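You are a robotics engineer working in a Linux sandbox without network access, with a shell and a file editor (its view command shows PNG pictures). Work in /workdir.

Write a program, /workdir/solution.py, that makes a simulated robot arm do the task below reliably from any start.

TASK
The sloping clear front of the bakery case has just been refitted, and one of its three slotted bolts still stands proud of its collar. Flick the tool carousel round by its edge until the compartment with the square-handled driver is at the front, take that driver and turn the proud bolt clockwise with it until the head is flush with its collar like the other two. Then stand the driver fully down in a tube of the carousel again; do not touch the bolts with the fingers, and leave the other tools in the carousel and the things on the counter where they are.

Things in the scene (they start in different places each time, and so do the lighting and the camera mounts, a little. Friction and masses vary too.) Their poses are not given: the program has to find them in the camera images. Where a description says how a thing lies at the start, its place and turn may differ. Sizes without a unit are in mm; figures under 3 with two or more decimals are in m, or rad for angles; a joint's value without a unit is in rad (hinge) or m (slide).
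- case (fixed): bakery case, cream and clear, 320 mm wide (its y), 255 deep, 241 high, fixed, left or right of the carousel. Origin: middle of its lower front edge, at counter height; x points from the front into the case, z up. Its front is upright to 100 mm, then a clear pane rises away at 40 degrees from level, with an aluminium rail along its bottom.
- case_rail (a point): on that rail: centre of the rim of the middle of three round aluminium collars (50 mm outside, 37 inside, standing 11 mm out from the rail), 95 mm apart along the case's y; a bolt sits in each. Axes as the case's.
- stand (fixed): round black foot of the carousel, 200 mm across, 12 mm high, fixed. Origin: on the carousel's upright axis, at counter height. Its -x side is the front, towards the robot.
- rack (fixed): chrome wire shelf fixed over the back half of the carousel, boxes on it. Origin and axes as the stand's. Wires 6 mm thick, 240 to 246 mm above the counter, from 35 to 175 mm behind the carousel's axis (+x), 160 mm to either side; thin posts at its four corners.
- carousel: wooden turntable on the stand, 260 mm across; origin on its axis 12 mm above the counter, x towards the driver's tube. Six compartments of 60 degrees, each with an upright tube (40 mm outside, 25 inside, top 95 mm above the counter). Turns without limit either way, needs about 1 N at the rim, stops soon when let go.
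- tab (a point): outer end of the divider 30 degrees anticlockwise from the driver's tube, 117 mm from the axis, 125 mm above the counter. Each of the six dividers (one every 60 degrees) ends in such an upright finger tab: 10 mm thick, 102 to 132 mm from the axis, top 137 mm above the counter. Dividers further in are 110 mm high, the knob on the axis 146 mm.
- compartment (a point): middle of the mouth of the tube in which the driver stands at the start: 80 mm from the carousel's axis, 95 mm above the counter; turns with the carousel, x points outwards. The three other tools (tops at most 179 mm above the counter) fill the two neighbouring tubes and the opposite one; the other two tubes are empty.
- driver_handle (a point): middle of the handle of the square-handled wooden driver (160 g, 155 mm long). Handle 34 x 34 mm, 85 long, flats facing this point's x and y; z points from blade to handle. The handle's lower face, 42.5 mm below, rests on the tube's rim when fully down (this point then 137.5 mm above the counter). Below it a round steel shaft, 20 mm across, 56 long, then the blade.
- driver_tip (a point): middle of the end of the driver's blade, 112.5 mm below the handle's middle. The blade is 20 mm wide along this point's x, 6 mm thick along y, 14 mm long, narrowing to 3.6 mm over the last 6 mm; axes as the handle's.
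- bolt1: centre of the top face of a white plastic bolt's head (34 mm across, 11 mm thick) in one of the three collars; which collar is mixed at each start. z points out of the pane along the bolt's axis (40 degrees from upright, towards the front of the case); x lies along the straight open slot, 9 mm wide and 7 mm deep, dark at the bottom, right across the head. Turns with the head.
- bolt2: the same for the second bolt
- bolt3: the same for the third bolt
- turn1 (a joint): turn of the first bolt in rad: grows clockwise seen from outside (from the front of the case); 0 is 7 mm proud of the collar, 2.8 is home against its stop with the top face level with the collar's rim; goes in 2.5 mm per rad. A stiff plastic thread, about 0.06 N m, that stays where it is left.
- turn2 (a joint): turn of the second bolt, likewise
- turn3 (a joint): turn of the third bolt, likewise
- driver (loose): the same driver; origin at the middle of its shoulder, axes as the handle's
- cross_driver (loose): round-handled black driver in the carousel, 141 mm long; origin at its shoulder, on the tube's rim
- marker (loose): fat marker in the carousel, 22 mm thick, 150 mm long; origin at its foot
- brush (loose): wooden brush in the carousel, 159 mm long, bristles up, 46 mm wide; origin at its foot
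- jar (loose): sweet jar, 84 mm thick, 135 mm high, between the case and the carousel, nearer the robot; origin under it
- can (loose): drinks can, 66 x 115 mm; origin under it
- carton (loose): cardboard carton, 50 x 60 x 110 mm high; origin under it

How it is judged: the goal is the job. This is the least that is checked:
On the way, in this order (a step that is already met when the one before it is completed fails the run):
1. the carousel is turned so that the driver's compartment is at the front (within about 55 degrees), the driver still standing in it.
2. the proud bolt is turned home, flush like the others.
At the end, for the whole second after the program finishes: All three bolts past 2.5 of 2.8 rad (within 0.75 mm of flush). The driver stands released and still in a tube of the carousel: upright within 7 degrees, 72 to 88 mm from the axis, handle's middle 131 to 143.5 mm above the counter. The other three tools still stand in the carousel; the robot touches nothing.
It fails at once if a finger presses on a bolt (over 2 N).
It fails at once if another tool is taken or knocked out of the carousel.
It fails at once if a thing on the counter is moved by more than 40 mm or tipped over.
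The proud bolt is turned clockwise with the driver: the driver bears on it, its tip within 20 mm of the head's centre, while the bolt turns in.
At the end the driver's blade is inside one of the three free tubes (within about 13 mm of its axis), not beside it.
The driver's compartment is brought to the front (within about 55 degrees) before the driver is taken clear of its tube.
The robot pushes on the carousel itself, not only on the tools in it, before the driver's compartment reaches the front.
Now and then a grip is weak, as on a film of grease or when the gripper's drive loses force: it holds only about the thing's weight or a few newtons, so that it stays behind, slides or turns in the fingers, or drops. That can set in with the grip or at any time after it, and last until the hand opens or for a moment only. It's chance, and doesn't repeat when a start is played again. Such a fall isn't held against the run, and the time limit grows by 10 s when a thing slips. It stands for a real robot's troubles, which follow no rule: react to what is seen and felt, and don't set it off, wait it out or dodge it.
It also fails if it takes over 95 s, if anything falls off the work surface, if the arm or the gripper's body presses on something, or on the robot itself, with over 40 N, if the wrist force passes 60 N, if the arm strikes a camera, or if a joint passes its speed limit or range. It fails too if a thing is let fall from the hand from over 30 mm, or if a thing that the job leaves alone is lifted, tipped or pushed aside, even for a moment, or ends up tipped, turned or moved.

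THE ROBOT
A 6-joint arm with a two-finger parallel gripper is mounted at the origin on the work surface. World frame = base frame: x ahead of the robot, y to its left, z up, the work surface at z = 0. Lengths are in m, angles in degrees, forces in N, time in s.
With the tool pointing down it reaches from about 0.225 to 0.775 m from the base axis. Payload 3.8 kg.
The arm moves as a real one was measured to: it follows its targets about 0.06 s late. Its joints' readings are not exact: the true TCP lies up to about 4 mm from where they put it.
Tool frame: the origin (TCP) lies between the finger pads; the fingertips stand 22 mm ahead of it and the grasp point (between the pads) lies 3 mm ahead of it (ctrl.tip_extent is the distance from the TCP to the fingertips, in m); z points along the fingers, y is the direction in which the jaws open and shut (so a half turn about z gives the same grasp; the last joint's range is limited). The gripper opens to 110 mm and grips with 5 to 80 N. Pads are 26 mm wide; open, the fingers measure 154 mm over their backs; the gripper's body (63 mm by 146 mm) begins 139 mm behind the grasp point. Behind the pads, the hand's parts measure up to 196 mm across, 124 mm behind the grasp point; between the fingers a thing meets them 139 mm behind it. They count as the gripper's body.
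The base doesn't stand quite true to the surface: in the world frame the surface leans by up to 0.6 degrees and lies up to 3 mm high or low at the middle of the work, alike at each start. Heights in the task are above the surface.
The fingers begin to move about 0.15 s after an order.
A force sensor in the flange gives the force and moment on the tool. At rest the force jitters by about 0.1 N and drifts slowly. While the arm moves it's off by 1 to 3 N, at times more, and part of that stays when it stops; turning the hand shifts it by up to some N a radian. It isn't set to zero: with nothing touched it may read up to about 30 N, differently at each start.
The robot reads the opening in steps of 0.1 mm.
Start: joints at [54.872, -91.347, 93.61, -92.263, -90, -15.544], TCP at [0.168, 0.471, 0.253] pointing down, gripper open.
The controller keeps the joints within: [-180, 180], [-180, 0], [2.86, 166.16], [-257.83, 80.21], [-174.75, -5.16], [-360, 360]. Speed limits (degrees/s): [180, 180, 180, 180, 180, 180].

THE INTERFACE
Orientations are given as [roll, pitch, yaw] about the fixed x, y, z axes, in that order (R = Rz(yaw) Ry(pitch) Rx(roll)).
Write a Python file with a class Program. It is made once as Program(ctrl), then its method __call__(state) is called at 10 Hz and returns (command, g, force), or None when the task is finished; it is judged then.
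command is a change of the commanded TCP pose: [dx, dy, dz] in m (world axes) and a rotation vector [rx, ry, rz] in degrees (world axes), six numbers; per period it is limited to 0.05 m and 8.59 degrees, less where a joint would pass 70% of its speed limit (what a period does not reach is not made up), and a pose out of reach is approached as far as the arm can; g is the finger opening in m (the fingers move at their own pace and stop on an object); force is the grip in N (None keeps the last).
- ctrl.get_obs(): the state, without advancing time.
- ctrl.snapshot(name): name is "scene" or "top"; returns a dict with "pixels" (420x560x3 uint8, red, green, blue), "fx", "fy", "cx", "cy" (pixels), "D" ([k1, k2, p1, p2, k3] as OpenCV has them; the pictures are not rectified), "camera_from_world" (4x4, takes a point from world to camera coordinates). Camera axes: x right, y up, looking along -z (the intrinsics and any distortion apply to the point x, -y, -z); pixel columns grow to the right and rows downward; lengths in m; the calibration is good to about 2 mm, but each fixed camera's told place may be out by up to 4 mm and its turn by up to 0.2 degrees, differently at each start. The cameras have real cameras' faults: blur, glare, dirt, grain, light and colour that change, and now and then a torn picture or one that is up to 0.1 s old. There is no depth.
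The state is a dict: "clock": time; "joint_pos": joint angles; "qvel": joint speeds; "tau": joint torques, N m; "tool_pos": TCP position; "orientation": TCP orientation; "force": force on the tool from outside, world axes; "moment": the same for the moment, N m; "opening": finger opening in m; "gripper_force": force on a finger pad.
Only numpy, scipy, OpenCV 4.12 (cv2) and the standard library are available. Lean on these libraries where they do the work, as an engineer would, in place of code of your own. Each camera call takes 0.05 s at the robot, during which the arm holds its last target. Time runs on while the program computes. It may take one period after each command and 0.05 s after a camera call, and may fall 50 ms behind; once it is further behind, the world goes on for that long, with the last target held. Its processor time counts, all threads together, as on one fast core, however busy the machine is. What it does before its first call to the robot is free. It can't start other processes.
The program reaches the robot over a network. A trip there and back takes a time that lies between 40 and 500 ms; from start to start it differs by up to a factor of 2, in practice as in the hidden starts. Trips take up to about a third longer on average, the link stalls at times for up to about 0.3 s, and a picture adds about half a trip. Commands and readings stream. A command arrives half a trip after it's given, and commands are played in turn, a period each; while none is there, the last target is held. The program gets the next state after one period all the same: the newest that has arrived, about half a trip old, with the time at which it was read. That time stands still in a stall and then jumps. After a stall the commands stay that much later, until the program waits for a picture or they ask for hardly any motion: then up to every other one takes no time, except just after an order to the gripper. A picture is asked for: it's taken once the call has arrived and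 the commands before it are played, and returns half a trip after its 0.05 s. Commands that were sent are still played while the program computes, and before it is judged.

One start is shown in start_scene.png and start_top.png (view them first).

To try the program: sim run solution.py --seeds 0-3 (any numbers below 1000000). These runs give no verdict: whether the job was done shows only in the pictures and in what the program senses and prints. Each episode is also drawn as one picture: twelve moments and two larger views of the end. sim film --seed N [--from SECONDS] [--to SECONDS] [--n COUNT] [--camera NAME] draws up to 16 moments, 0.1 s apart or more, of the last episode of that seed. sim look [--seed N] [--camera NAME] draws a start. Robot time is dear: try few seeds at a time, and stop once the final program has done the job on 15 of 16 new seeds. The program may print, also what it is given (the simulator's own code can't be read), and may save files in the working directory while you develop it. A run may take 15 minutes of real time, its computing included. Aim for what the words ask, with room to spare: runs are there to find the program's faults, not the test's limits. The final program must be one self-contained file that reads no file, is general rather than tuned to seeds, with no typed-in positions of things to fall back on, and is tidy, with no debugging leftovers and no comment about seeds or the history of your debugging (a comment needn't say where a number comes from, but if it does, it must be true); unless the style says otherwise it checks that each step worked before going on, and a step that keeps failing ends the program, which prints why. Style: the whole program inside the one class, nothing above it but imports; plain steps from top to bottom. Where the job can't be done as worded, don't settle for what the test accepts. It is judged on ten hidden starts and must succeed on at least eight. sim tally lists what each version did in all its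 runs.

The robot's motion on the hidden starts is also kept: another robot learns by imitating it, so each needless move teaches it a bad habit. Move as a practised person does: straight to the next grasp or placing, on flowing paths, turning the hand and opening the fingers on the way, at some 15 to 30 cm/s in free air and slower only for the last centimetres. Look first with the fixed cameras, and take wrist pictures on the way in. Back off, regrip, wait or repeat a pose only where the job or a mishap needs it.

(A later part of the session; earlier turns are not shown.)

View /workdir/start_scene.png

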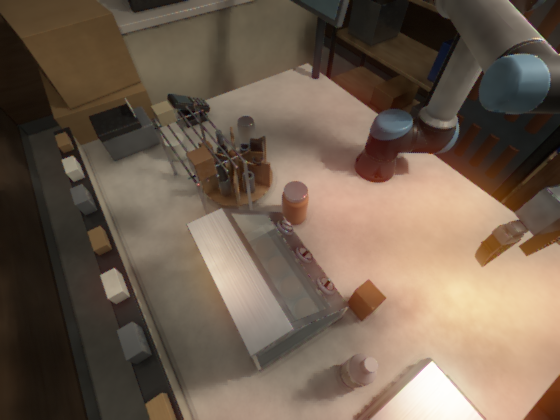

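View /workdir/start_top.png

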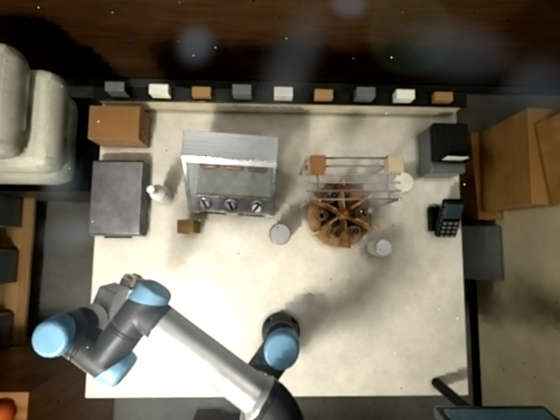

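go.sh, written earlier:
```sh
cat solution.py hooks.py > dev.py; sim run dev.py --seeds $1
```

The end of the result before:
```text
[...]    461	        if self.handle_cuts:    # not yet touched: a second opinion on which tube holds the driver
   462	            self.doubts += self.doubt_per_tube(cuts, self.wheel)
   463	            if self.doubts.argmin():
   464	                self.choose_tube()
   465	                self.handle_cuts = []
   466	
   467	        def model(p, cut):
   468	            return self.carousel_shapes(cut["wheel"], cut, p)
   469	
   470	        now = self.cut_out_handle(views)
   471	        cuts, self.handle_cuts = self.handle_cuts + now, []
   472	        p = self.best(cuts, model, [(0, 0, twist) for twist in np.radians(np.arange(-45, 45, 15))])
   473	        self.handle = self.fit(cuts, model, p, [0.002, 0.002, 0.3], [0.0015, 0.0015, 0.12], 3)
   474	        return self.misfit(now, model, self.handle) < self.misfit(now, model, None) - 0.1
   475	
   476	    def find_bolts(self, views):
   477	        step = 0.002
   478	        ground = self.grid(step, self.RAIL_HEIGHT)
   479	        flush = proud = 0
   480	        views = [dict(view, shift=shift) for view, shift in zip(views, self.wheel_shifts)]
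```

```bash
cd /workdir && cat -n solution.py | sed -n 1,360p
```

```bash
cd /workdir && cat -n solution.py | sed -n 361,720p; cat hooks.py go.sh
```

```text
     1	import cv2
     2	import numpy as np
     3	from scipy.spatial.transform import Rotation, Slerp
     4	
     5	
     6	class Program:
     7	    """Turn the carousel, take the square driver, drive the proud bolt home, put the driver back."""
     8	
     9	    class Failed(Exception):
    10	        """A step cannot be made to work."""
    11	
    12	    class Lost(Exception):
    13	        """The driver has left the fingers."""
    14	
    15	    PERIOD = 0.1
    16	    UP = np.array([0.0, 0.0, 1.0])
    17	    SLOPE = np.radians(40)      # of the pane
    18	    RAIL_HEIGHT = 0.134         # of the collars' rims
    19	    HOME = 2.8                  # turn of a flush bolt, rad
    20	    PITCH = 0.0025              # m per rad
    21	    TIP_HEIGHT = 0.025          # of the driver's tip when it stands in a tube
    22	    REACH = 0.117               # from the TCP to that tip, in a good grasp
    23	    LEVER = 0.36                # from the force sensor to that tip
    24	    FIRM, LIGHT = 70.0, 14.0    # grips, N; in the light one the driver slides before anything is strained
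    25	    OPEN = 0.062                # clears the handle, and the tools beside it
    26	
    27	    def __init__(self, ctrl):
    28	        cv2.setNumThreads(1)
    29	        self.ctrl = ctrl
    30	        self.opening, self.grip = 0.11, self.LIGHT
    31	        self.squeeze, self.carrying = self.grip, False
    32	        self.steps = self.job()
    33	
    34	    def __call__(self, state):
    35	        self.state = state
    36	        try:
    37	            command = next(self.steps, None)
    38	        except self.Failed as why:
    39	            print("Stopped:", why)
    40	            return None
    41	        self.squeeze = max(self.grip, 0.65 * self.squeeze)     # a grip is eased, so that the fingers don't spring off
    42	        return None if command is None else (command, self.opening, self.squeeze)
    43	
    44	    # ------------------------------------------------------------------ the job
    45	
    46	    def job(self):
    47	        self.pos, self.rot = self.measured_pose()
    48	        self.survey()
    49	        yield from self.bring_driver_to_front()
    50	        for _ in range(4):
    51	            try:
    52	                yield from self.take_driver()
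    53	                yield from self.drive_bolt()
    54	                yield from self.put_driver_back()
    55	            except self.Lost:
    56	                print("The driver slipped out of the fingers.")
    57	            yield from self.let_go()
    58	            if not self.check_carousel():
    59	                raise self.Failed("the driver does not stand in its tube")
    60	            if self.flush():
    61	                print("Done: the bolt is flush and the driver stands in its tube.")
    62	                return
    63	        raise self.Failed("the bolt is still proud after four grasps of the driver")
    64	
    65	    def survey(self):
    66	        """Find the carousel and the proud bolt."""
    67	        for _ in range(3):
    68	            self.first_views = self.look(2)
    69	            if self.find_carousel(self.first_views) and self.find_bolts(self.first_views):
    70	                return
    71	        raise self.Failed("the carousel or the bolts cannot be made out")
    72	
    73	    def bring_driver_to_front(self):
    74	        """Push a tab round the front with the shut fingers. Angles count from the front, the way it turns."""
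    75	        limit = np.radians(78)                          # further round, the hand would meet the rack
    76	        lead, contact = np.radians(14), np.radians(9)   # from fingers to tab, coming down and pushing
    77	        radius, low = 0.126, 0.137
    78	
    79	        def off_front():
    80	            return self.wrap(self.wheel[2] - self.wheel[3] - np.pi)
    81	
    82	        def on_rim(angle, outwards, upwards, speed):
    83	            a = self.wheel[3] + np.pi + way * angle
    84	            return np.array([*self.wheel[:2], low + upwards]) + self.rz(a)[:, 0] * (radius + outwards), self.down(a), speed
    85	
    86	        self.opening = 0.0
    87	        for sweep in range(4):
    88	            way, need = -np.sign(off_front()), abs(off_front())
    89	            tabs = (np.pi / 6 - need) % (np.pi / 3) + np.pi / 3 * np.arange(-2, 1)
    90	            tabs = tabs[tabs - lead >= -limit]
    91	            tab = max([tabs[0], *tabs[tabs + need - contact <= limit]]) if sweep else tabs[0]
    92	            start, end = tab - lead, min(tab + need - contact, limit)
    93	            if sweep:
    94	                here = way * self.wrap(np.arctan2(*(self.wheel[:2] - self.pos[:2])[::-1]) - self.wheel[3])
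    95	                legs = [on_rim(here - 0.04, 0.004, 0.025, 0.15)]
    96	                legs += [on_rim(a, 0.01, 0.045, 0.25) for a in np.linspace(here - 0.08, start, 8)]
    97	            else:
    98	                legs = [on_rim(start, 0.02, 0.088, 0.28), on_rim(start, 0, 0.04, 0.2)]
    99	            legs += [on_rim(start, 0, 0, 0.12), on_rim(tab - contact, 0, 0, 0.06)]
   100	            legs += [on_rim(a, 0, 0, 0.17) for a in np.linspace(tab - contact, end - 0.08, 16)[1:]]
   101	            yield from self.glide(legs + [on_rim(end, 0, 0, 0.05)])
   102	            self.wheel[2] += way * (end + contact - tab)
   103	            if abs(off_front()) < np.radians(20):
   104	                yield from self.settle()
   105	                self.check_carousel()
   106	                if abs(off_front()) < np.radians(28):
   107	                    return
   108	        raise self.Failed("the carousel does not come round")
   109	
   110	    def take_driver(self):
   111	        """Close on the pair of the handle's flats that face the most nearly outwards and inwards."""
   112	        axes, twist = self.rz(self.wheel[2]), self.wrap(4 * self.handle[2]) / 4
   113	        grasp = self.tube(self.TIP_HEIGHT + self.REACH) + axes @ (*self.handle[:2], 0)
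   114	        rot = self.nearest(self.down(self.wheel[2] + twist + np.pi / 2))
   115	        legs = []
   116	        if self.pos[2] < 0.19:
   117	            legs = [(self.pos * (1, 1, 0) + axes @ (0.008, 0, 0.19), self.rot, 0.2),
   118	                    (self.pos * (1, 1, 0) + axes @ (0.03, 0, 0.225), self.rot, 0.25, self.OPEN)]
   119	        yield from self.glide(legs + [(grasp + 0.085 * self.UP, rot, 0.25), (grasp + 0.02 * self.UP, rot, 0.15), (grasp, rot, 0.1)])
   120	        for _ in range(3):
   121	            yield self.step(self.pos)
   122	            self.opening, self.grip, self.free = 0.0, self.FIRM, self.state
   123	            yield from self.await_fingers()
   124	            self.carrying = True
   125	            if 0.024 < self.state["opening"] < 0.0303:
   126	                raise self.Failed("the thing in the fingers is not the square handle")
   127	            if self.state["opening"] < 0.0355:
   128	                self.held, self.first_held, self.slipped = np.array([0, self.REACH, 0]), None, False
   129	                side = self.side_force(self.UP)     # from the wall of the tube: give way to it
   130	                self.seat = self.pos + side * 0.0005 / max(1, np.linalg.norm(side) / 4), self.rot
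   131	                self.seat_wrist = np.radians(self.state["joint_pos"][5])
   132	                return
   133	            # caught across its corners: let go and turn the jaws by an eighth
   134	            self.opening, self.carrying = self.OPEN, False
   135	            yield from self.await_fingers()
   136	            eighth = -np.copysign(np.pi / 4, twist)
   137	            twist += eighth
   138	            yield from self.glide([(self.pos, self.rz(eighth) @ self.rot, 0.1)])
   139	        raise self.Failed("the fingers do not get the handle by its flats")
   140	
   141	    def drive_bolt(self):
   142	        """Carry the driver over and turn the bolt home. Ends early, above the bolt, if the grasp must be renewed."""
   143	        pos, rot = self.seat
   144	        normal = self.bolt[1][:, 2]
   145	        self.hand_error, self.spin, self.crosswise = np.zeros(3), 0.0, False
   146	        # of the two ways to hold the blade in the slot, take the one that shares the wrist's turning between out and back
   147	        base, wrist = self.base_and_wrist(*self.at_bolt(0.08))
   148	        best = np.clip(self.seat_wrist + base - self.base_and_wrist(pos, rot)[0] - self.HOME / 2, -3.0, 1.0)
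   149	        self.spin = np.pi * np.round((best - wrist) / np.pi)
   150	        high = pos + (-0.035, 0, 0.172), rot
   151	        yield from self.glide([(pos + 0.01 * self.UP, rot, 0.08), (pos + 0.08 * self.UP, rot, 0.15), (*high, 0.25),
   152	                               *self.swing(high, self.at_bolt(0.08), wrist + self.spin - self.seat_wrist), (*self.at_bolt(0.06), 0.15)])
   153	        yield from self.settle()
   154	        self.find_tip(self.look(1), self.rail_shifts)
   155	        if self.crosswise and not self.slipped:
   156	            self.spin -= np.pi / 2
   157	            yield from self.glide([(*self.at_bolt(0.05), 0.15)])
   158	            yield from self.settle()
   159	            self.find_tip(self.look(1), self.rail_shifts)
   160	        for _ in range(3):
   161	            if self.flush() or self.slipped:
   162	                return
   163	            if (yield from self.find_slot()):
   164	                yield from self.turn_home()
   165	            yield from self.glide([(self.pos + 0.01 * normal, self.rot, 0.06), (self.pos + 0.065 * normal, self.rot, 0.18)])
   166	            yield from self.settle()
   167	            views = self.look(1)
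   168	            self.find_tip(views, self.rail_shifts)
   169	            self.check_bolt(views)
   170	
   171	    def find_slot(self):
   172	        """Feel the blade down to the floor of the slot; if it lands on the head, try to either side."""
   173	        normal, across = self.bolt[1][:, 2], self.facing(self.bolt[2])[:, 0]
   174	        head, rot = self.at_bolt(0)
   175	        yield from self.glide([(head + 0.016 * normal, rot, 0.15), (head + 0.005 * normal, rot, 0.06)])
   176	        yield from self.settle()
   177	        self.free = self.state
   178	        top = None
   179	        for aside in (0, 0.0035, -0.0035, 0.007, -0.007):
   180	            if aside:
   181	                yield from self.glide([(self.pos + 0.0015 * normal, rot, 0.04), (head + aside * across + (0.0015 - top) * normal, rot, 0.04)])
   182	                yield self.step(self.pos)
   183	                wall = self.side_force(normal) @ across
   184	                if abs(wall) > 2.5:     # it was in the slot after all
   185	                    yield from self.glide([(self.pos + np.sign(wall) * 0.002 * across + wall * 0.0002 * across - 0.0015 * normal, rot, 0.04)])
   186	                    return True
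   187	            touched = yield from self.press(head + aside * across - 0.013 * normal, 0.0018, 6)
   188	            depth = (head - self.pos) @ normal
   189	            if not touched:             # the driver gives way in the fingers
   190	                self.slipped = True
   191	                return False
   192	            if depth > 0.003 + (top or 0):
   193	                return True
   194	            top = depth if top is None else top
   195	        return False
   196	
   197	    def turn_home(self):
   198	        """Turn clockwise, following the thread and giving way to side forces, until the stop is felt."""
   199	        normal, turn = self.bolt[1][:, 2], self.bolt[2]
   200	        tip = self.pos + self.rot @ self.held_pose(self.held)[0] + 0.0007 * normal
   201	        torques, speed, clock = [], 0.0, None
   202	        while turn < self.HOME + 0.55:
   203	            side = self.side_force(normal)
   204	            load = np.linalg.norm(side) + 1e-6
   205	            push = (self.state["force"] - self.free["force"]) @ normal
   206	            if self.state["clock"] != clock:
   207	                clock = self.state["clock"]
   208	                tip = tip + side / load * np.clip(6e-5 * (load - 1.5), 0, 0.0008) + normal * 2e-5 * max(0, push - 6)
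   209	                torques.append((self.state["joint_pos"][5], self.state["moment"] @ normal))
   210	            if turn > self.HOME + 0.14 and len(torques) > 8:
   211	                # the reading drifts as the wrist turns; the stop is a rise above that drift
   212	                drift = np.polyfit(*np.transpose(torques[-16:-4]), 1)
   213	                if torques[-1][1] - np.polyval(drift, torques[-1][0]) > 0.12:
   214	                    break
   215	            speed = min(speed + 0.3, np.clip(2.5 * (self.HOME + 0.2 - turn), 0.3, 1.0) / max(1, load / 8))
   216	            turn += speed * self.PERIOD
   217	            tip = tip - normal * self.PITCH * speed * self.PERIOD
   218	            yield self.step(*self.holding(tip, self.facing(turn + self.spin)))
   219	        for ease in (0.07, 0.14):
   220	            yield self.step(*self.holding(tip, self.facing(turn - ease + self.spin)))
   221	
   222	    def put_driver_back(self):
   223	        """Return to where the driver was taken and feel it down into the tube."""
   224	        pos, upright = self.seat
   225	        change = self.held_pose(self.held)[0] - self.held_pose(self.first_held)[0]
   226	        if abs(change[0]) > 0.007 or abs(change[2]) > 0.01 or abs(self.held[2] - self.first_held[2]) > 0.08:
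   227	            self.slipped = True
   228	        if not self.slipped:    # the very pose of the grasp is surer than the pictures
   229	            self.held = self.first_held = np.array([0, self.REACH, 0])
   230	        foot = pos + upright @ self.held_pose(self.first_held)[0]
   231	
   232	        def over_tube(height, aside=(0, 0, 0)):
   233	            """The hand's pose for the tip at this height above the rim."""
   234	            return self.holding(foot + aside + (0.07 + height) * self.UP, upright)
   235	
   236	        start = self.pos + 0.015 * self.bolt[1][:, 2], self.rot
   237	        high = over_tube(0.1, (-0.03, 0, 0))
   238	        legs = [(*start, 0.2), *self.swing(start, high, self.seat_wrist - np.radians(self.state["joint_pos"][5]))]
   239	        for radius in (0.003, 0.003, 0.0065):
   240	            if self.slipped:
   241	                yield from self.glide(legs)
   242	                yield from self.settle()
   243	                self.hand_error, legs = np.zeros(3), []
   244	                self.find_tip(self.look(1), self.wheel_shifts)
   245	            yield from self.glide(legs + [(*over_tube(0.03), 0.2), (*over_tube(0.005), 0.1)])
   246	            yield from self.settle()
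   247	            self.free, stopped = self.state, None
   248	            for aside in [np.zeros(3)] + [radius * upright @ self.rz(k * np.pi / 3)[:, 0] for k in (0, 3, 1, 4, 2, 5)]:
   249	                goal = -0.021
   250	                if stopped is not None:
   251	                    yield from self.glide([(self.pos + 0.003 * self.UP, self.rot, 0.05), (*over_tube(stopped + 0.003, aside), 0.05)])
   252	                    goal = min(goal, stopped - 0.018)
   253	                if not (yield from self.press(over_tube(goal, aside)[0], 0.003, 2.3 if self.slipped else 6)):
   254	                    self.grip = self.LIGHT
   255	                    yield from self.glide([(*over_tube(-0.066, aside), 0.09)])
   256	                    yield from self.press(over_tube(-0.076, aside)[0], 0.0022, 2.5)
   257	                    return
   258	                stopped = self.pos[2] - over_tube(0)[0][2]
   259	            self.slipped = True
   260	            legs = [(self.pos + 0.06 * self.UP, self.rot, 0.15), (*over_tube(0.1, (-0.03, 0, 0)), 0.2)]
   261	        raise self.Failed("the driver does not go into its tube")
   262	
   263	    def let_go(self):
   264	        """Open, and draw the hand up clear of the handle."""
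   265	        self.opening, self.carrying = self.OPEN, False
   266	        yield from self.await_fingers()
   267	        if self.pos[2] < 0.22:
   268	            yield from self.glide([(self.pos + (0.23 - self.pos[2]) * self.UP, self.rot, 0.2)])
   269	        yield from self.settle()
   270	
   271	    def flush(self):
   272	        return self.bolt[2] > self.HOME - 0.15
   273	
   274	    # ------------------------------------------------------------------ motion
   275	
   276	    @staticmethod
   277	    def wrap(angle):
   278	        return (angle + np.pi) % (2 * np.pi) - np.pi
   279	
   280	    @staticmethod
   281	    def rz(angle):
   282	        c, s = np.cos(angle), np.sin(angle)
   283	        return np.array([[c, -s, 0], [s, c, 0], [0, 0, 1]])
   284	
   285	    def down(self, yaw):
   286	        """The hand pointing down."""
   287	        return self.rz(yaw) * (1, -1, -1)
   288	
   289	    def facing(self, turn):
   290	        """The hand pointing at the pane, its jaws along the slot of a bolt at this turn."""
   291	        return self.bolt[1] @ self.down(np.pi / 2 - turn)
   292	
   293	    def holding(self, tip, axes):
   294	        """The hand's pose that puts the driver's tip here and its axes so."""
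   295	        tip_in_hand, axes_in_hand = self.held_pose(self.held)
   296	        rot = axes @ axes_in_hand.T
   297	        return tip - rot @ tip_in_hand, rot
   298	
   299	    def at_bolt(self, gap):
   300	        """The hand's pose that holds the blade in line with the slot, this far above the head."""
   301	        centre, pane, turn = self.bolt
   302	        tip = centre - self.hand_error + pane[:, 2] * (self.PITCH * (self.HOME - turn) + gap)
   303	        return self.holding(tip, self.facing(turn + self.spin))
   304	
   305	    def nearest(self, rot):
   306	        """The same grasp or its half turn, whichever is nearer the hand."""
   307	        return rot if rot[:, 1] @ self.rot[:, 1] >= 0 else rot * (-1, -1, 1)
   308	
   309	    def measured_pose(self):
   310	        rot = Rotation.from_euler("xyz", self.state["orientation"], degrees=True)
   311	        return np.array(self.state["tool_pos"]), rot.as_matrix()
   312	
   313	    def side_force(self, axis):
   314	        """The force on the driver's tip across its axis, from the moment, which reads much steadier than the force."""
   315	        return np.cross(axis, self.state["moment"] - self.free["moment"]) / self.LEVER
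   316	
   317	    def base_and_wrist(self, pos, rot):
   318	        """The angles of the first and the last joint in a pose, the last up to full turns."""
   319	        x, y, _ = pos - 0.319 * rot[:, 2]
   320	        base = np.arctan2(y, x) - np.arcsin(min(1, 0.133 / np.hypot(x, y)))
   321	        side = self.rz(base)[:, 1] @ rot
   322	        return base, np.arctan2(side[0], side[1])
   323	
   324	    def swing(self, start, end, wrist_turn):
   325	        """Two legs from start to end that turn the last joint by this much, even if that is the long way round."""
   326	        half = self.rz((wrist_turn - self.base_and_wrist(*end)[0] + self.base_and_wrist(*start)[0]) / 2)
   327	        halfway = Rotation.from_matrix([start[1] @ half, end[1] @ half.T]).mean().as_matrix()
   328	        return [((start[0] + end[0]) / 2, halfway, 0.28), (*end, 0.28)]
   329	
   330	    def step(self, pos, rot=None):
   331	        """The command that takes the target to this pose."""
   332	        if self.carrying and self.state["opening"] < 0.024:
   333	            raise self.Lost
   334	        rot = self.rot if rot is None else rot
   335	        command = np.r_[pos - self.pos, Rotation.from_matrix(rot @ self.rot.T).as_rotvec(degrees=True)]
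   336	        self.pos, self.rot = np.array(pos), rot
   337	        return command
   338	
   339	    def settle(self):
   340	        """Wait for the arm to arrive. What the controller cut from the commands on the way is made up."""
   341	        for _ in range(2):
   342	            for _ in range(12):
   343	                pos, rot = self.measured_pose()
   344	                if np.linalg.norm(pos - self.pos) < 0.0008 and np.abs(rot - self.rot).max() < 0.006:
   345	                    return
   346	                yield self.step(self.pos)
   347	            goal, self.pos, self.rot = (self.pos, self.rot, 0.1), pos, rot
   348	            yield from self.glide([goal])
   349	        raise self.Failed("the arm does not arrive where it is sent")
   350	
   351	    def await_fingers(self):
   352	        """Wait until the fingers have moved and stopped."""
   353	        first = last = self.state["opening"]
   354	        for _ in range(10):
   355	            clock = self.state["clock"]
   356	            yield self.step(self.pos)
   357	            now = self.state["opening"]
   358	            stopped = self.state["clock"] != clock and abs(now - last) < 0.002 and abs(now - first) > 0.004
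   359	            if stopped or abs(now - self.opening) < 0.012:
   360	                return
```

```text
   361	            last = now
   362	
   363	    def press(self, goal, lead, force):
   364	        """Creep to the goal, or until something resists. The target stays within lead of the hand, which limits the force."""
   365	        start = self.pos
   366	        length = np.linalg.norm(goal - start)
   367	        way = (goal - start) / length
   368	        for _ in range(80):
   369	            gone = (self.state["tool_pos"] - start) @ way
   370	            if (self.free["force"] - self.state["force"]) @ way > force:
   371	                yield self.step(start + gone * way)
   372	                return True
   373	            if gone > length - 0.0005:
   374	                return False
   375	            sent = (self.pos - start) @ way
   376	            yield self.step(start + way * min(sent + lead / 2, gone + lead, length))
   377	        return True
   378	
   379	    def glide(self, legs):
   380	        """Flow through legs of (position, rotation, speed[, opening on the way]), corners rounded."""
   381	        pieces, blend = 6, 0.3
   382	        ends, cuts = np.arange(len(legs) + 1), np.arange(len(legs) * pieces + 1) / pieces
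   383	        points = np.array([np.interp(cuts, ends, axis) for axis in np.transpose([self.pos] + [leg[0] for leg in legs])]).T
   384	        turns = Slerp(ends, Rotation.from_matrix([self.rot] + [leg[1] for leg in legs]))(cuts)
   385	        joints = np.array([self.base_and_wrist(*pose) for pose in zip(points, turns.as_matrix())])
   386	        spans = np.max([np.linalg.norm(np.diff(points, axis=0), axis=1) / np.repeat([leg[2] for leg in legs], pieces),
   387	                        (turns[1:] * turns[:-1].inv()).magnitude() / np.radians(82),
   388	                        np.abs(self.wrap(np.diff(joints, axis=0))).max(1) / np.radians(108)], axis=0)
   389	        times = np.r_[0, np.cumsum(spans + 1e-6)]
   390	        slerp = Slerp(times, turns)
   391	        for now in np.arange(1, np.ceil((times[-1] + blend) / self.PERIOD) + 1) * self.PERIOD:
   392	            for leg, start in zip(legs, times[::pieces]):
   393	                if len(leg) > 3 and now >= start:
   394	                    self.opening = leg[3]
   395	            t = np.clip(now - np.linspace(0, blend, 13), 0, times[-1])
   396	            yield self.step([np.interp(t, times, axis).mean() for axis in points.T], slerp(t).mean().as_matrix())
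   397	
   398	    # ------------------------------------------------------------------ finding things
   399	
   400	    def find_carousel(self, views):
   401	        ground = self.grid(0.004, 0.05)
   402	        r = np.hypot(*np.mgrid[-45:46, -45:46]) * 0.004
   403	        inside, around = r < 0.125, (r > 0.14) & (r < 0.18)
   404	        kernel = np.float32(inside / inside.sum() - around / around.sum())
   405	        score = 0
   406	        for view in views:
   407	            warmth = cv2.remap(view["tone"], np.float32(self.project(view, ground)), None, cv2.INTER_LINEAR)[..., 1]
   408	            score = score + cv2.filter2D(np.clip(warmth - np.median(warmth), 0, 1), -1, kernel)
   409	        x, y, _ = ground[np.unravel_index(score.argmax(), score.shape)]
   410	
   411	        def bare(p, cut):
   412	            return self.carousel_shapes(p, cut, handle=None)
   413	
   414	        cuts = self.cut_out(views, [self.prism(self.disc(x, y, 0.15, 0.15), 0.15)], "tone", 2, 1.2)
   415	        nearby = [(0, 0)] + [r * self.rz(a)[:2, 0] for r, n in ((0.012, 6), (0.024, 12)) for a in np.arange(n) * 2 * np.pi / n]
   416	        p = np.array([x, y, 0, 0])
   417	        for _ in range(3):
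   418	            p = self.best(cuts, bare, [np.r_[p[:2], angle, p[3]] for angle in np.radians(np.arange(0, 60, 7.5))])
   419	            p = self.best(cuts, bare, [p + (dx, dy, 0, 0) for dx, dy in nearby])
   420	            p = self.best(cuts, bare, [np.r_[p[:3], yaw] for yaw in np.radians(np.arange(-9, 10, 3))])
   421	            p = self.fit(cuts, bare, p, [0.02, 0.02, 0.3, 0.1], [0.004, 0.004, 0.04, 0.03], 3)
   422	            fine = self.cut_out(views, [self.prism(self.disc(*p[:2], 0.17, 0.14), 0.16)], "tone", 2, 0.8)
   423	            p = self.fit(fine, bare, p, [0, 0, 0.3, 0.1], [0, 0, 0.03, 0.02], 6, slide=True)
   424	            p[:2] += self.recentre(fine, np.r_[p[:2], 0.1])
   425	            self.doubts = self.doubt_per_tube(fine, p)
   426	            if self.doubts.min() < -0.4:
   427	                break
   428	        else:
   429	            return False
   430	        self.wheel = p
   431	        self.choose_tube()
   432	        self.wheel = self.fit(fine, self.carousel_shapes, self.wheel, [0, 0, 0.3, 0.1], [0, 0, 0.03, 0.02], 2, slide=True)
   433	        self.wheel[:2] += self.recentre(fine, np.r_[p[:2], 0.1])
   434	        self.wheel_shifts = [cut["shift"] for cut in fine]
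   435	        self.handle_cuts = self.cut_out_handle(views)
   436	        return True
   437	
   438	    def doubt_per_tube(self, cuts, wheel):
   439	        """How badly the pictures fit with the driver in each of the six tubes."""
   440	        return np.array([self.misfit(cuts, self.carousel_shapes, wheel + (0, 0, k * np.pi / 3, 0)) for k in range(6)])
   441	
   442	    def choose_tube(self):
   443	        k = self.doubts.argmin()
   444	        self.wheel[2] += k * np.pi / 3
   445	        self.doubts = np.roll(self.doubts, -k)
   446	
   447	    def tube(self, height):
   448	        """A point on the axis of the driver's tube."""
   449	        return np.array([*self.wheel[:2], height]) + 0.08 * self.rz(self.wheel[2])[:, 0]
   450	
   451	    def cut_out_handle(self, views):
   452	        region = [self.prism(self.disc(*self.tube(0.183), 0.033), 0.08)]
   453	        return [dict(cut, wheel=self.wheel.copy()) for cut in self.cut_out(views, region, "light", 4, 0.7, self.wheel_shifts)]
   454	
   455	    def check_carousel(self):
   456	        """Measure the carousel's angle and the handle's place and twist. Tells whether the handle is there."""
   457	        views = self.look(1)
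   458	        cuts = self.cut_out(views, [self.prism(self.disc(*self.wheel[:2], 0.17, 0.14), 0.16)], "tone", 2, 0.8, self.wheel_shifts)
   459	        p = self.best(cuts, self.carousel_shapes, [self.wheel + (0, 0, a, 0) for a in np.radians([0, -7, 7, -14, 14, -22, 22])])
   460	        self.wheel = self.fit(cuts, self.carousel_shapes, p, [0, 0, 0.1, 0], [0, 0, 0.03, 0], 3)
   461	        if self.handle_cuts:    # not yet touched: a second opinion on which tube holds the driver
   462	            self.doubts += self.doubt_per_tube(cuts, self.wheel)
   463	            if self.doubts.argmin():
   464	                self.choose_tube()
   465	                self.handle_cuts = []
   466	
   467	        def model(p, cut):
   468	            return self.carousel_shapes(cut["wheel"], cut, p)
   469	
   470	        now = self.cut_out_handle(views)
   471	        cuts, self.handle_cuts = self.handle_cuts + now, []
   472	        p = self.best(cuts, model, [(0, 0, twist) for twist in np.radians(np.arange(-45, 45, 15))])
   473	        self.handle = self.fit(cuts, model, p, [0.002, 0.002, 0.3], [0.0015, 0.0015, 0.12], 3)
   474	        return self.misfit(now, model, self.handle) < self.misfit(now, model, None) - 0.1
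   475	
   476	    def find_bolts(self, views):
   477	        step = 0.002
   478	        ground = self.grid(step, self.RAIL_HEIGHT)
   479	        flush = proud = 0
   480	        views = [dict(view, shift=shift) for view, shift in zip(views, self.wheel_shifts)]
   481	        for view in views:
   482	            grey = view["grey"][..., 0]
   483	            grey = grey / (np.sqrt(cv2.GaussianBlur((grey - cv2.GaussianBlur(grey, (0, 0), 3)) ** 2, (0, 0), 5)) + 3)
   484	            uv = np.float32(self.project(view, ground))
   485	            up, left = (np.float32(self.project(view, ground + 0.01 * axis)) - uv for axis in self.pane(0).T[:2])
   486	            slots = []
   487	            for turn in np.radians([-20, 5, 30], dtype=np.float32):
   488	                along = np.cos(turn) * up - np.sin(turn) * left
   489	                across = np.sin(turn) * up + np.cos(turn) * left
   490	                g = np.array([[cv2.remap(grey, uv + a * along + b * across, None, cv2.INTER_LINEAR)
   491	                               for a in (-0.6, 0, 0.6)] for b in (-1, 0, 1)])
   492	                dark_line = (np.minimum(g[0], g[2]) - g[1]).min(0).clip(0, 2)
   493	                slots.append(cv2.blur(cv2.dilate(dark_line, np.ones((3, 3))), (3, 3)))
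   494	            flush, proud = flush + slots[0], proud + np.maximum(slots[1], slots[2])
   495	        flush, proud = np.sqrt(np.abs([flush, proud]))
   496	        found = []
   497	        for yaw in np.radians(np.arange(-24, 25, 1.5)):
   498	            pitch = np.round(0.095 * self.rz(yaw)[:2, 1] / step).astype(int)
   499	            f, p = (np.array([np.roll(m, i * pitch, (0, 1)) for i in (-1, 0, 1)]) for m in (flush, proud))
   500	            score = f.sum(0) + (p - f).max(0)
   501	            found.append((score.max(), *ground[np.unravel_index(score.argmax(), score.shape)], yaw))
   502	        rail = np.array(max(found)[1:])
   503	
   504	        def collars(p, radius):
   505	            return [self.disc(0, y, 0, radius) @ self.pane(p[3]).T + p[:3] for y in (-0.095, 0, 0.095)]
   506	
   507	        cuts = self.cut_out(views, collars(rail, 0.03), "grey", 3, 0.9)
   508	        p = self.best(cuts, self.rail_shapes, [
   509	            self.fit(cuts, self.rail_shapes, np.r_[rail, np.where(which, 0.35, self.HOME)],
   510	                     np.r_[0.01, 0.01, 0, 0.05, 0.3 * which], np.r_[0.0015, 0.0015, 0, 0.015, 0.15 * which], 4) for which in np.eye(3)])
   511	        which = np.arange(3) == p[4:].argmin()
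   512	        for radius, channel in ((0.027, "grey"), (0.024, "light")):
   513	            cuts = self.cut_out(views, collars(p, radius), channel, 5, 0.65, [cut["shift"] for cut in cuts])
   514	            p = self.fit(cuts, self.rail_shapes, p, np.r_[0, 0, 0, 0.05, 0.3 * which], np.r_[0, 0, 0, 0.01, 0.1 * which], 5, slide=True)
   515	        self.rail_shifts, pane = [cut["shift"] for cut in cuts], self.pane(p[3])
   516	        self.bolt = [p[:3] + (which.argmax() - 1) * 0.095 * pane[:, 1], pane, p[4:][which][0]]
   517	        return self.misfit(cuts, self.rail_shapes, p) < -0.5
   518	
   519	    def check_bolt(self, views):
   520	        """Measure the turn of the bolt again."""
   521	        centre, pane, _ = self.bolt
   522	
   523	        def model(p, cut):
   524	            return self.bolt_shapes(centre, pane, p[0], cut["eye"])
   525	
   526	        cuts = self.cut_out(views, [self.disc(0, 0, 0, 0.025) @ pane.T + centre], "light", 5, 0.65, self.rail_shifts)
   527	        p = self.best(cuts, model, np.linspace(0, self.HOME, 15)[:, None])
   528	        self.bolt[2] = self.fit(cuts, model, p, [0.3], [0.1], 3)[0]
   529	
   530	    def find_tip(self, views, shifts):
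   531	        """See how the hand holds the driver, in the same pictures' terms as the bolts, so that the cameras' errors cancel."""
   532	        pos, rot = self.pos, self.rot
   533	
   534	        def cut_out(region, scale, blur):
   535	            cuts = self.cut_out([dict(view, hand=[]) for view in views], region, "light", scale, blur, shifts)
   536	            for cut, first in zip(cuts, self.first_views):
   537	                (u, v), (w, h) = cut["corner"], cut["size"]
   538	                behind = first["light"][v:v + h, u:u + w]
   539	                behind = behind * np.median((cut["image"] + 2) / (behind + 2), axis=(0, 1))
   540	                cut["backdrop"] = behind - behind.mean((0, 1))
   541	            return cuts
   542	
   543	        def along(p, cut):
   544	            return self.held_shapes(pos + p[:3], rot, p[3:], cut, False)
   545	
   546	        def across(p, cut):
   547	            return self.held_shapes(pos + p[:3], rot, p[3:], cut, True)
   548	
   549	        def near_tip(p, back, ahead, radius):
   550	            tip, axes = self.held_pose(p[3:])
   551	            return (self.prism(self.disc(0, 0, ahead, radius), back + ahead) @ axes.T + tip) @ rot.T + pos + p[:3]
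   552	
   553	        # the parameters: the hand's error in the pictures, then the driver's offset, reach and tilt in the hand
   554	        p = np.r_[self.hand_error, self.held]
   555	        cuts = cut_out([near_tip(np.r_[0, 0, 0, 0, 0.17, tilt], 0.2, 0, 0.03) for tilt in np.linspace(-1.2, 1.2, 11)], 2, 1.3)
   556	        for _ in range(3):
   557	            options = [p] + [np.r_[p[:5], tilt] for tilt in np.linspace(-1.2, 1.2, 16)]
   558	            options += [np.r_[p[:4], reach, p[5]] for reach in self.REACH + 0.011 * np.array([-3, -2, -1, 1, 2, 3, 4, 5])]
   559	            p = self.best(cuts, along, options)
   560	            if p is options[0]:
   561	                break
   562	        hand = self.prism(self.rect(0, 0, 0.03, 0.028, 0.06), 0.1) @ rot.T + pos
   563	        cuts = cut_out([hand, near_tip(p, 0.12, 0.015, 0.03)], 4, 0.7)
   564	        p = self.fit(cuts, along, p, [0.004, 0.004, 0.004, 0.003, 0.0025, 0.04], [0.001] * 5 + [0.02], 6)
   565	        cuts = cut_out([near_tip(p, 0.045, 0.01, 0.018)], 6, 0.65)
   566	        fits = [self.fit(cuts, model, p, [0.001, 0.001, 0.001, 0, 0.003, 0], [0.001, 0.001, 0.001, 0, 0.001, 0], 3) for model in (along, across)]
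   567	        self.crosswise = self.misfit(cuts, across, fits[1]) < self.misfit(cuts, along, fits[0])
   568	        p = fits[1] if self.crosswise else fits[0]
   569	
   570	        moved = np.abs(p[3:] - self.held) > (0.01, 0.012, 0.14)
   571	        self.slipped = self.slipped or moved.any()
   572	        if self.first_held is None:     # the first look shows the grasp itself, unless it is far from a good one
   573	            self.first_held = p[3:] if np.all(np.abs(p[3:] - self.held) < (0.008, 0.008, 0.07)) else self.held
   574	        self.hand_error, self.held = p[:3], p[3:]
   575	
   576	    # ------------------------------------------------------------------ models: convex shapes, far to near
   577	
   578	    @staticmethod
   579	    def disc(x, y, z, radius):
   580	        a = np.arange(24) * np.pi / 12
   581	        return np.c_[np.cos(a), np.sin(a), 0 * a] * radius + (x, y, z)
   582	
   583	    @staticmethod
   584	    def rect(x, y, z, half_x, half_y):
   585	        return np.array([[1, 1, 0], [-1, 1, 0], [-1, -1, 0], [1, -1, 0]]) * (half_x, half_y, 0) + (x, y, z)
   586	
   587	    @staticmethod
   588	    def prism(face, depth):
   589	        return np.concatenate([face, face - (0, 0, depth)])
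   590	
   591	    def pane(self, yaw):
   592	        """Axes of the pane: up the slope, along the rail, outwards."""
   593	        c, s = np.cos(self.SLOPE), np.sin(self.SLOPE)
   594	        return self.rz(yaw) @ np.array([[c, 0, -s], [0, 1, 0], [s, 0, c]])
   595	
   596	    def carousel_shapes(self, p, cut, handle=(0, 0, 0)):
   597	        x, y, angle, rack_yaw = p
   598	        dx, dy, twist = (0, 0, 0) if handle is None else handle
   599	        azimuth = np.arctan2(cut["eye"][1] - y, cut["eye"][0] - x)
   600	        rim, wall, tab = self.disc(0.08, 0, 0.095, 0.02), self.rect(0.056, 0, 0.11, 0.046, 0.004), self.rect(0.117, 0, 0.137, 0.015, 0.005)
   601	        tube = [(6, self.prism(rim, 0.075)), (7, rim), (8, self.disc(0.08, 0, 0.095, 0.0125))]
   602	        top = self.rect(0, 0, 0.18, 0.017, 0.017) @ self.rz(twist).T + (0.08 + dx, dy, 0)
   603	        other = self.prism(self.disc(0.08, 0, 0.172, 0.012), 0.077)
   604	        sides = [(10 + i % 2, self.prism(top[[i - 1, i]], 0.085)) for i in range(4)
   605	                 if np.cos(angle + twist + i * np.pi / 2 - azimuth) > 0]
   606	        held = {0: [(10, self.prism(top, 0.085)), *sides, (12, top)], 1: [(13, other)], 3: [(13, other)], 5: [(13, other)]}
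   607	        parts = []
   608	        for k in range(6):
   609	            a = angle + k * np.pi / 3
   610	            side = 2 + int(np.sin(a + np.pi / 6 - azimuth) > 0)
   611	            parts.append((a, tube + ([] if handle is None else held.get(k, []))))
   612	            parts.append((a + np.pi / 6, [(side, self.prism(wall, 0.09)), (4, wall), (side, self.prism(tab, 0.117)), (4, tab)]))
   613	        parts.sort(key=lambda part: np.cos(part[0] - azimuth))
   614	        parts.insert(0, (0, [(1, self.prism(self.disc(0, 0, 0.022, 0.13), 0.01))]))
   615	        parts.append((0, [(5, self.prism(self.disc(0, 0, 0.14, 0.014), 0.018))]))
   616	        parts.append((rack_yaw, [(9, self.prism(self.rect(d, 0, 0.245, 0.002, 0.16), 0.004)) for d in np.linspace(0.035, 0.175, 6)]))
   617	        return [(label, points @ self.rz(a).T + (x, y, 0)) for a, group in parts for label, points in group]
   618	
   619	    def bolt_shapes(self, centre, pane, turn, eye):
   620	        h = self.PITCH * (self.HOME - turn)
   621	        axes = pane @ self.rz(-turn)
   622	        sight = (eye - centre) @ axes
   623	        rim, head, slot = self.disc(0, 0, 0, 0.025), self.disc(0, 0, h, 0.017), self.rect(0, 0, h, 0.0164, 0.0045)
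   624	        floor = np.clip(slot + 0.007 * sight / sight[2], slot.min(0), slot.max(0))
   625	        shapes = [self.prism(rim, 0.011), rim, self.disc(0, 0, 0, 0.0185), self.prism(head, h), head, slot, floor]
   626	        return [(label + 1, points @ axes.T + centre) for label, points in enumerate(shapes)]
   627	
   628	    def rail_shapes(self, p, cut):
   629	        pane = self.pane(p[3])
   630	        return [shape for i in range(3) for shape in self.bolt_shapes(p[:3] + (i - 1) * 0.095 * pane[:, 1], pane, p[4 + i], cut["eye"])]
   631	
   632	    @staticmethod
   633	    def held_pose(held):
   634	        """The driver's tip and axes in the tool frame, from its offset across the pads, its reach and its tilt."""
   635	        across, reach, tilt = held
   636	        axes = Rotation.from_rotvec([0, tilt, 0]).as_matrix()
   637	        return np.array([across, 0, 0]) + reach * axes[:, 2], axes
   638	
   639	    def held_shapes(self, pos, rot, held, cut, crosswise):
   640	        tip, axes = self.held_pose(held)
   641	        eye = (cut["eye"] - pos) @ rot
   642	        seen_from = (eye - tip) @ axes
   643	        blade = np.concatenate([self.rect(0, 0, 0, 0.0018, 0.01), self.prism(self.rect(0, 0, -0.006, 0.003, 0.01), 0.008)])
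   644	        shoulder = self.rect(0, 0, -0.07, 0.017, 0.017)
   645	        driver = [(1, blade @ self.rz(np.pi / 2 * crosswise)), (1, self.prism(self.disc(0, 0, -0.014, 0.01), 0.056)),
   646	                  (2, self.prism(shoulder, 0.085))]
   647	        driver += [(3 + i % 2, self.prism(shoulder[[i - 1, i]], 0.085)) for i in range(4) if self.rz(i * np.pi / 2)[:, 0] @ seen_from > 0.017]
   648	        wedge = np.array([(0, 0, 0.022), (0, 0.002, 0.022), (0, 0.012, 0), (0, 0.022, -0.024), (0, 0.034, -0.06), (0, 0.038, -0.096), (0, 0, -0.096)])
   649	        edge = np.array([np.copysign(0.013, eye[0]), 0, 0])
   650	        fingers = []
   651	        for side in np.array([-1, 1]) * np.sign(eye[1]):
   652	            profile = (wedge + (0, 0.0165, 0)) * (1, side, 1)
   653	            fingers.append([(5 + len(fingers), np.concatenate([profile + edge, profile - edge])), (7, profile + edge)])
   654	        shapes = fingers[0] + [(label, points @ axes.T + tip) for label, points in driver] + fingers[1]
   655	        shapes += [(8, self.prism(self.rect(0, y, -0.096, 0.014, 0.016), 0.04)) for y in (-0.043, 0.043)]
   656	        shapes += [(9, self.prism(self.rect(0, 0, -0.136, 0.0315, 0.073), 0.075))]
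   657	        return [(label, points @ rot.T + pos) for label, points in shapes]
   658	
   659	    def arm_shapes(self):
   660	        """Boxes round the arm's links and the hand, to leave out of a picture."""
   661	        q = np.radians(self.state["joint_pos"])
   662	        pos, rot = self.measured_pose()
   663	        ahead, side, _ = self.rz(q[0]).T
   664	        shoulder = 0.163 * self.UP
   665	        elbow = shoulder + 0.425 * (np.cos(q[1]) * ahead - np.sin(q[1]) * self.UP)
   666	        wrist = elbow + 0.392 * (np.cos(q[1] + q[2]) * ahead - np.sin(q[1] + q[2]) * self.UP)
   667	        flange, last = pos - 0.22 * rot[:, 2], pos - 0.32 * rot[:, 2]
   668	        ball = np.concatenate([np.roll(self.disc(0, 0, 0, 0.055), i, 1) for i in range(3)])
   669	        links = [(elbow, wrist), (wrist, wrist + 0.14 * side), (wrist + 0.14 * side, last), (last, flange)]
   670	        hand = [self.prism(self.rect(0, 0, -0.12, 0.036, 0.078), 0.1),
   671	                np.concatenate([self.rect(0, 0, 0.022, 0.015, self.state["opening"] / 2 + 0.004),
   672	                                self.rect(0, 0, -0.12, 0.018, self.state["opening"] / 2 + 0.055)])]
   673	        return dict(arm=[np.concatenate([ball + a, ball + b]) for a, b in links], hand=[points @ rot.T + pos for points in hand])
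   674	
   675	    # ------------------------------------------------------------------ fitting models to pictures
   676	
   677	    def look(self, count):
   678	        """One view per camera, the mean of some pictures."""
   679	        views = []
   680	        for name in ("top", "scene"):
   681	            shots = [self.ctrl.snapshot(name) for _ in range(count)]
   682	            rgb = np.mean([shot["pixels"] for shot in shots], axis=0, dtype=np.float32)
   683	            red, green, blue = cv2.split(np.log(rgb + 12))
   684	            to_camera = shots[0]["camera_from_world"]
   685	            views.append(dict(shots[0], eye=-to_camera[:3, :3].T @ to_camera[:3, 3], shift=np.zeros(2),
   686	                              grey=rgb.mean(2, keepdims=True), light=100 * (rgb / 255) ** 2.2, **self.arm_shapes(),
   687	                              tone=cv2.merge([(red + green + blue) / 3, 2 * (red - blue), 3 * (red - green)])))
   688	        return views
   689	
   690	    @staticmethod
   691	    def grid(step, height):
   692	        """Points over the part of the counter that the arm reaches."""
   693	        x, y = np.mgrid[0.25:0.8:step, -0.55:0.55:step]
   694	        return np.dstack([x, y, np.full_like(x, height)])
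   695	
   696	    @staticmethod
   697	    def project(view, points):
   698	        q = points @ view["camera_from_world"][:3, :3].T + view["camera_from_world"][:3, 3]
   699	        x, y = -q[..., 0] / q[..., 2], q[..., 1] / q[..., 2]
   700	        k1, k2, p1, p2, k3 = view["D"]
   701	        r = x * x + y * y
   702	        f = 1 + r * (k1 + r * (k2 + r * k3))
   703	        u, v = x * f + 2 * p1 * x * y + p2 * (r + 2 * x * x), y * f + p1 * (r + 2 * y * y) + 2 * p2 * x * y
   704	        return np.stack([view["fx"] * u + view["cx"], view["fy"] * v + view["cy"]], -1) + view["shift"]
   705	
   706	    def paint(self, cut, shapes, scale):
   707	        """The labels of the shapes as the camera sees them, at scale times its resolution."""
   708	        uv = self.project(cut, np.concatenate([points for _, points in shapes]))
   709	        uv = np.round(((uv - cut["corner"] + 0.5) * scale - 0.5) * 16).astype(np.int32)
   710	        labels = np.zeros(cut["size"][::-1] * scale, np.uint8)
   711	        for label, points in shapes:
   712	            cv2.fillConvexPoly(labels, cv2.convexHull(uv[:len(points)]), label, cv2.LINE_8, 4)
   713	            uv = uv[len(points):]
   714	        return labels
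   715	
   716	    def cut_out(self, views, region, channel, scale, blur, shifts=None):
   717	        """The part of each view that shows the region and is not hidden by the arm."""
   718	        cuts = []
   719	        for i, view in enumerate(views):
   720	            cut = dict(view, scale=scale, blur=blur, shift=view["shift"] if shifts is None else shifts[i])


np.set_printoptions(suppress=True,linewidth=200)
import pickle, os, time, sys
class Spy:
    def __init__(s, c, log): s.c=c; s.log=log; s.tip_extent=c.tip_extent
    def get_obs(s): return s.c.get_obs()
    def snapshot(s, n):
        o=s.c.snapshot(n); s.log['shots'].append((n,o,len(s.log['rows']))); return o
Base=Program
class Program(Base):
    def __init__(s, ctrl):
        s.log=dict(shots=[],rows=[],ev=[])
        super().__init__(Spy(ctrl,s.log))
    def note(s,*a):
        print(f"{s.state['clock']:.1f}",*[np.round(x,4) if isinstance(x,(np.ndarray,float,np.floating)) else x for x in a])
    def dump(s):
        key=round(float(s.log['shots'][0][1]['camera_from_world'][0,3])*1e6)
        import json
        keys=json.load(open('keys.json')) if os.path.exists('keys.json') else {}
        name=f'k{abs(key)%10000}'
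        pickle.dump(s.log,open(f'runs/{name}.pkl','wb')); print('log',name)
    def __call__(s, st):
        try: r=super().__call__(st)
        except Exception:
            s.dump(); raise
        f=s.steps; names=[]
        while f is not None and getattr(f,'gi_frame',None): names.append(f.gi_code.co_name); f=f.gi_yieldfrom
        s.log['rows'].append(dict(st,pos=s.pos,rot=s.rot,g=s.opening,where='/'.join(names[1:])))
        if r is None or 93<st['clock']<93.15: s.dump()
        return r
def wrap(name,show):
    if not hasattr(Base,name): return
    f=getattr(Base,name)
    def g(s,*a,**k):
        before={n:pickle.loads(pickle.dumps(v)) for n,v in s.__dict__.items() if n not in('ctrl','steps','log','empty','handle_cuts','first_views')}
        t=time.process_time(); r=f(s,*a,**k); s.note(name,f'{time.process_time()-t:.2f}s',*show(s,r,before))
        s.log['ev'].append((name,len(s.log['rows']),len(s.log['shots']),before)); return r
    setattr(Program,name,g)
wrap('find_carousel',lambda s,r,b:[s.wheel[:2],np.degrees(s.wheel[2:]).round(1),(np.array(s.costs)-min(s.costs)).round(3) if hasattr(s,'costs') else ''])
wrap('check_carousel',lambda s,r,b:[np.degrees(b['wheel'][2:]).round(1),np.degrees(s.wheel[2:]).round(1),s.handle[:2],np.degrees(s.handle[2]),'gain',np.round(s.gain,2),np.array(s.seen)])
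wrap('find_bolts',lambda s,r,b:[s.bolt[0],s.bolt[2]])
wrap('find_tip',lambda s,r,b:[(s.hand_error*1e3).round(1),(s.held[:2]*1e3).round(1),np.degrees(s.held[2]).round(1),'lean',round(s.lean,2),'q',round(s.quality,2),s.slipped,'open',round(s.state['opening']*1e3,1)])
wrap('check_bolt',lambda s,r,b:[s.bolt[2]])
cat solution.py hooks.py > dev.py; sim run dev.py --seeds $1
```

```bash
cd /workdir && cat -n solution.py | sed -n 716,800p; sim tally | tail -40
```

```text
   716	    def cut_out(self, views, region, channel, scale, blur, shifts=None):
   717	        """The part of each view that shows the region and is not hidden by the arm."""
   718	        cuts = []
   719	        for i, view in enumerate(views):
   720	            cut = dict(view, scale=scale, blur=blur, shift=view["shift"] if shifts is None else shifts[i])
   721	            uv = self.project(cut, np.concatenate(region))
   722	            limit = np.array(view["pixels"].shape[1::-1])
   723	            low = np.clip(uv.min(0) - 2, 0, limit - 8).astype(int)
   724	            high = np.clip(uv.max(0) + 4, low + 8, limit).astype(int)
   725	            cut.update(corner=low, size=high - low, backdrop=0, image=view[channel][low[1]:high[1], low[0]:high[0]])
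   726	            cut["mask"] = self.paint(cut, [(1, points) for points in region] + [(0, points) for points in view["arm"] + view["hand"]], 1) > 0
   727	            cuts.append(cut)
   728	        return cuts
   729	
   730	    @staticmethod
   731	    def soften(cut, image):
   732	        """A finely drawn image as the camera would give it."""
   733	        small = cv2.resize(image, tuple(cut["size"]), interpolation=cv2.INTER_AREA)
   734	        return np.atleast_3d(cv2.GaussianBlur(small, (0, 0), cut["blur"]))
   735	
   736	    @staticmethod
   737	    def detail(cut, image):
   738	        """The masked pixels, with most of the slow changes of light taken out."""
   739	        weight = np.float32(cut["mask"])[..., None]
   740	        local, share = (np.atleast_3d(cv2.GaussianBlur(m, (0, 0), 4)) for m in (image * weight, weight))
   741	        return (image - 0.8 * local / (share + 1e-6))[cut["mask"]]
   742	
   743	    def compare(self, cut, shapes):
   744	        """Give each label its best colour. Returns the colours, what is left over and what was to explain."""
   745	        labels = self.paint(cut, shapes, cut["scale"])
   746	        count = max(label for label, _ in shapes) + 1
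   747	        cover = np.dstack([self.soften(cut, np.float32(labels == i)) for i in range(count)])
   748	        image = cut["image"] - cut["backdrop"] * cover[..., :1]
   749	        a, b = self.detail(cut, cover), self.detail(cut, image - image[cut["mask"]].mean(0))
   750	        colours = np.float32(np.linalg.solve(a.T @ a + 0.3 * np.eye(count), a.T @ b))
   751	        return colours, b - a @ colours, self.detail(cut, cut["image"] - cut["image"][cut["mask"]].mean(0))
   752	
   753	    def misfit(self, cuts, model, p):
   754	        """Log of the share of the pictures that the model leaves unexplained."""
   755	        shares = []
   756	        for cut in cuts:
   757	            if cut["mask"].sum() > 50:
   758	                _, rest, whole = self.compare(cut, model(p, cut))
   759	                shares.append((np.linalg.norm(rest, axis=1).sum() + 1e-6) / (np.linalg.norm(whole, axis=1).sum() + 1e-6))
   760	        return np.log(shares).sum()
   761	
   762	    def best(self, cuts, model, options):
   763	        return min(options, key=lambda p: self.misfit(cuts, model, p))
   764	
   765	    def recentre(self, cuts, point):
   766	        """The move of the point over the counter that best explains the cameras' shifts; takes it out of the shifts."""
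   767	        slopes = [(self.project(cut, point + 0.01 * np.eye(3)[:2]) - self.project(cut, point)).T / 0.01 for cut in cuts]
   768	        move = np.linalg.lstsq(np.concatenate(slopes), np.concatenate([cut["shift"] for cut in cuts]), rcond=None)[0]
   769	        for cut, slope in zip(cuts, slopes):
   770	            cut["shift"] = cut["shift"] - slope @ move
   771	        return move
   772	
   773	    def fit(self, cuts, model, guess, spread, steps, rounds, slide=False):
   774	        """Robust Gauss-Newton on the parameters that have a step; with slide, also on each camera's shift in pixels."""
   775	        n = len(guess)
   776	        p = prior = np.concatenate([guess] + [cut["shift"] for cut in cuts])
   777	        stiffness = 1 / (np.r_[spread, np.full(len(p) - n, 2.0)] + 1e-7) ** 2
   778	        for _ in range(rounds):
   779	            normal, pull = np.diag(stiffness), stiffness * (prior - p)
   780	            for k, cut in enumerate(cuts):
   781	                if cut["mask"].sum() <= 50:
   782	                    continue
   783	                colours, rest, _ = self.compare(cut, model(p[:n], cut))
   784	                palette = np.float32(np.c_[np.arange(len(colours)) == 0, colours])
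   785	
   786	                def render(q):
   787	                    image = self.soften(cut, palette.take(self.paint(cut, model(q, cut), cut["scale"]), axis=0))
   788	                    return image[..., 1:] + cut["backdrop"] * image[..., :1]
   789	
   790	                slope = np.zeros((rest.size, len(p)))
   791	                for i in np.flatnonzero(steps):
   792	                    d = np.eye(n)[i] * steps[i]
   793	                    slope[:, i] = self.detail(cut, render(p[:n] + d) - render(p[:n] - d)).ravel() / (2 * steps[i])
   794	                if slide:
   795	                    for i, gradient in enumerate(np.gradient(render(p[:n]), axis=(1, 0))):
   796	                        slope[:, n + 2 * k + i] = -self.detail(cut, gradient).ravel()
   797	                error = (rest ** 2).sum(1)
   798	                weight = np.repeat(1 / (6 * (np.median(error) + error / 4) + 1e-6), rest.shape[1])
   799	                normal += slope.T @ (slope * weight[:, None])
   800	                pull += slope.T @ (weight * rest.ravel())
version 1, grab.py: 12 runs, on seeds 0-11; peak wrist force 0 N, highest fall 0 mm, largest shift of a thing to be left alone 0 mm
version 2, hand.py: 1 runs, on seeds 1; peak wrist force 0 N, highest fall 0 mm, largest shift of a thing to be left alone 0 mm
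version 3, hand.py: 1 runs, on seeds 1; peak wrist force 1 N, highest fall 0 mm, largest shift of a thing to be left alone 0 mm
version 4, dev.py: 2 runs, on seeds 0-1; peak wrist force 6 N, highest fall 0 mm, largest shift of a thing to be left alone 0 mm
version 5, dev.py: 4 runs, on seeds 2-5; peak wrist force 40 N, highest fall 0 mm, largest shift of a thing to be left alone 0 mm
version 6, dev.py: 2 runs, on seeds 0-1; peak wrist force 35 N, highest fall 90 mm, largest shift of a thing to be left alone 0 mm
version 7, dev.py: 4 runs, on seeds 0-3; peak wrist force 22 N, highest fall 0 mm, largest shift of a thing to be left alone 0 mm
version 8, dev.py: 8 runs, on seeds 4-11; peak wrist force 35 N, highest fall 0 mm, largest shift of a thing to be left alone 0 mm
version 9, grab.py: 48 runs, on seeds 100-147; peak wrist force 0 N, highest fall 0 mm, largest shift of a thing to be left alone 0 mm
version 10, dev.py: 8 runs, on seeds 11-18; peak wrist force 25 N, highest fall 0 mm, largest shift of a thing to be left alone 0 mm
The program as it stands hasn't run.
```

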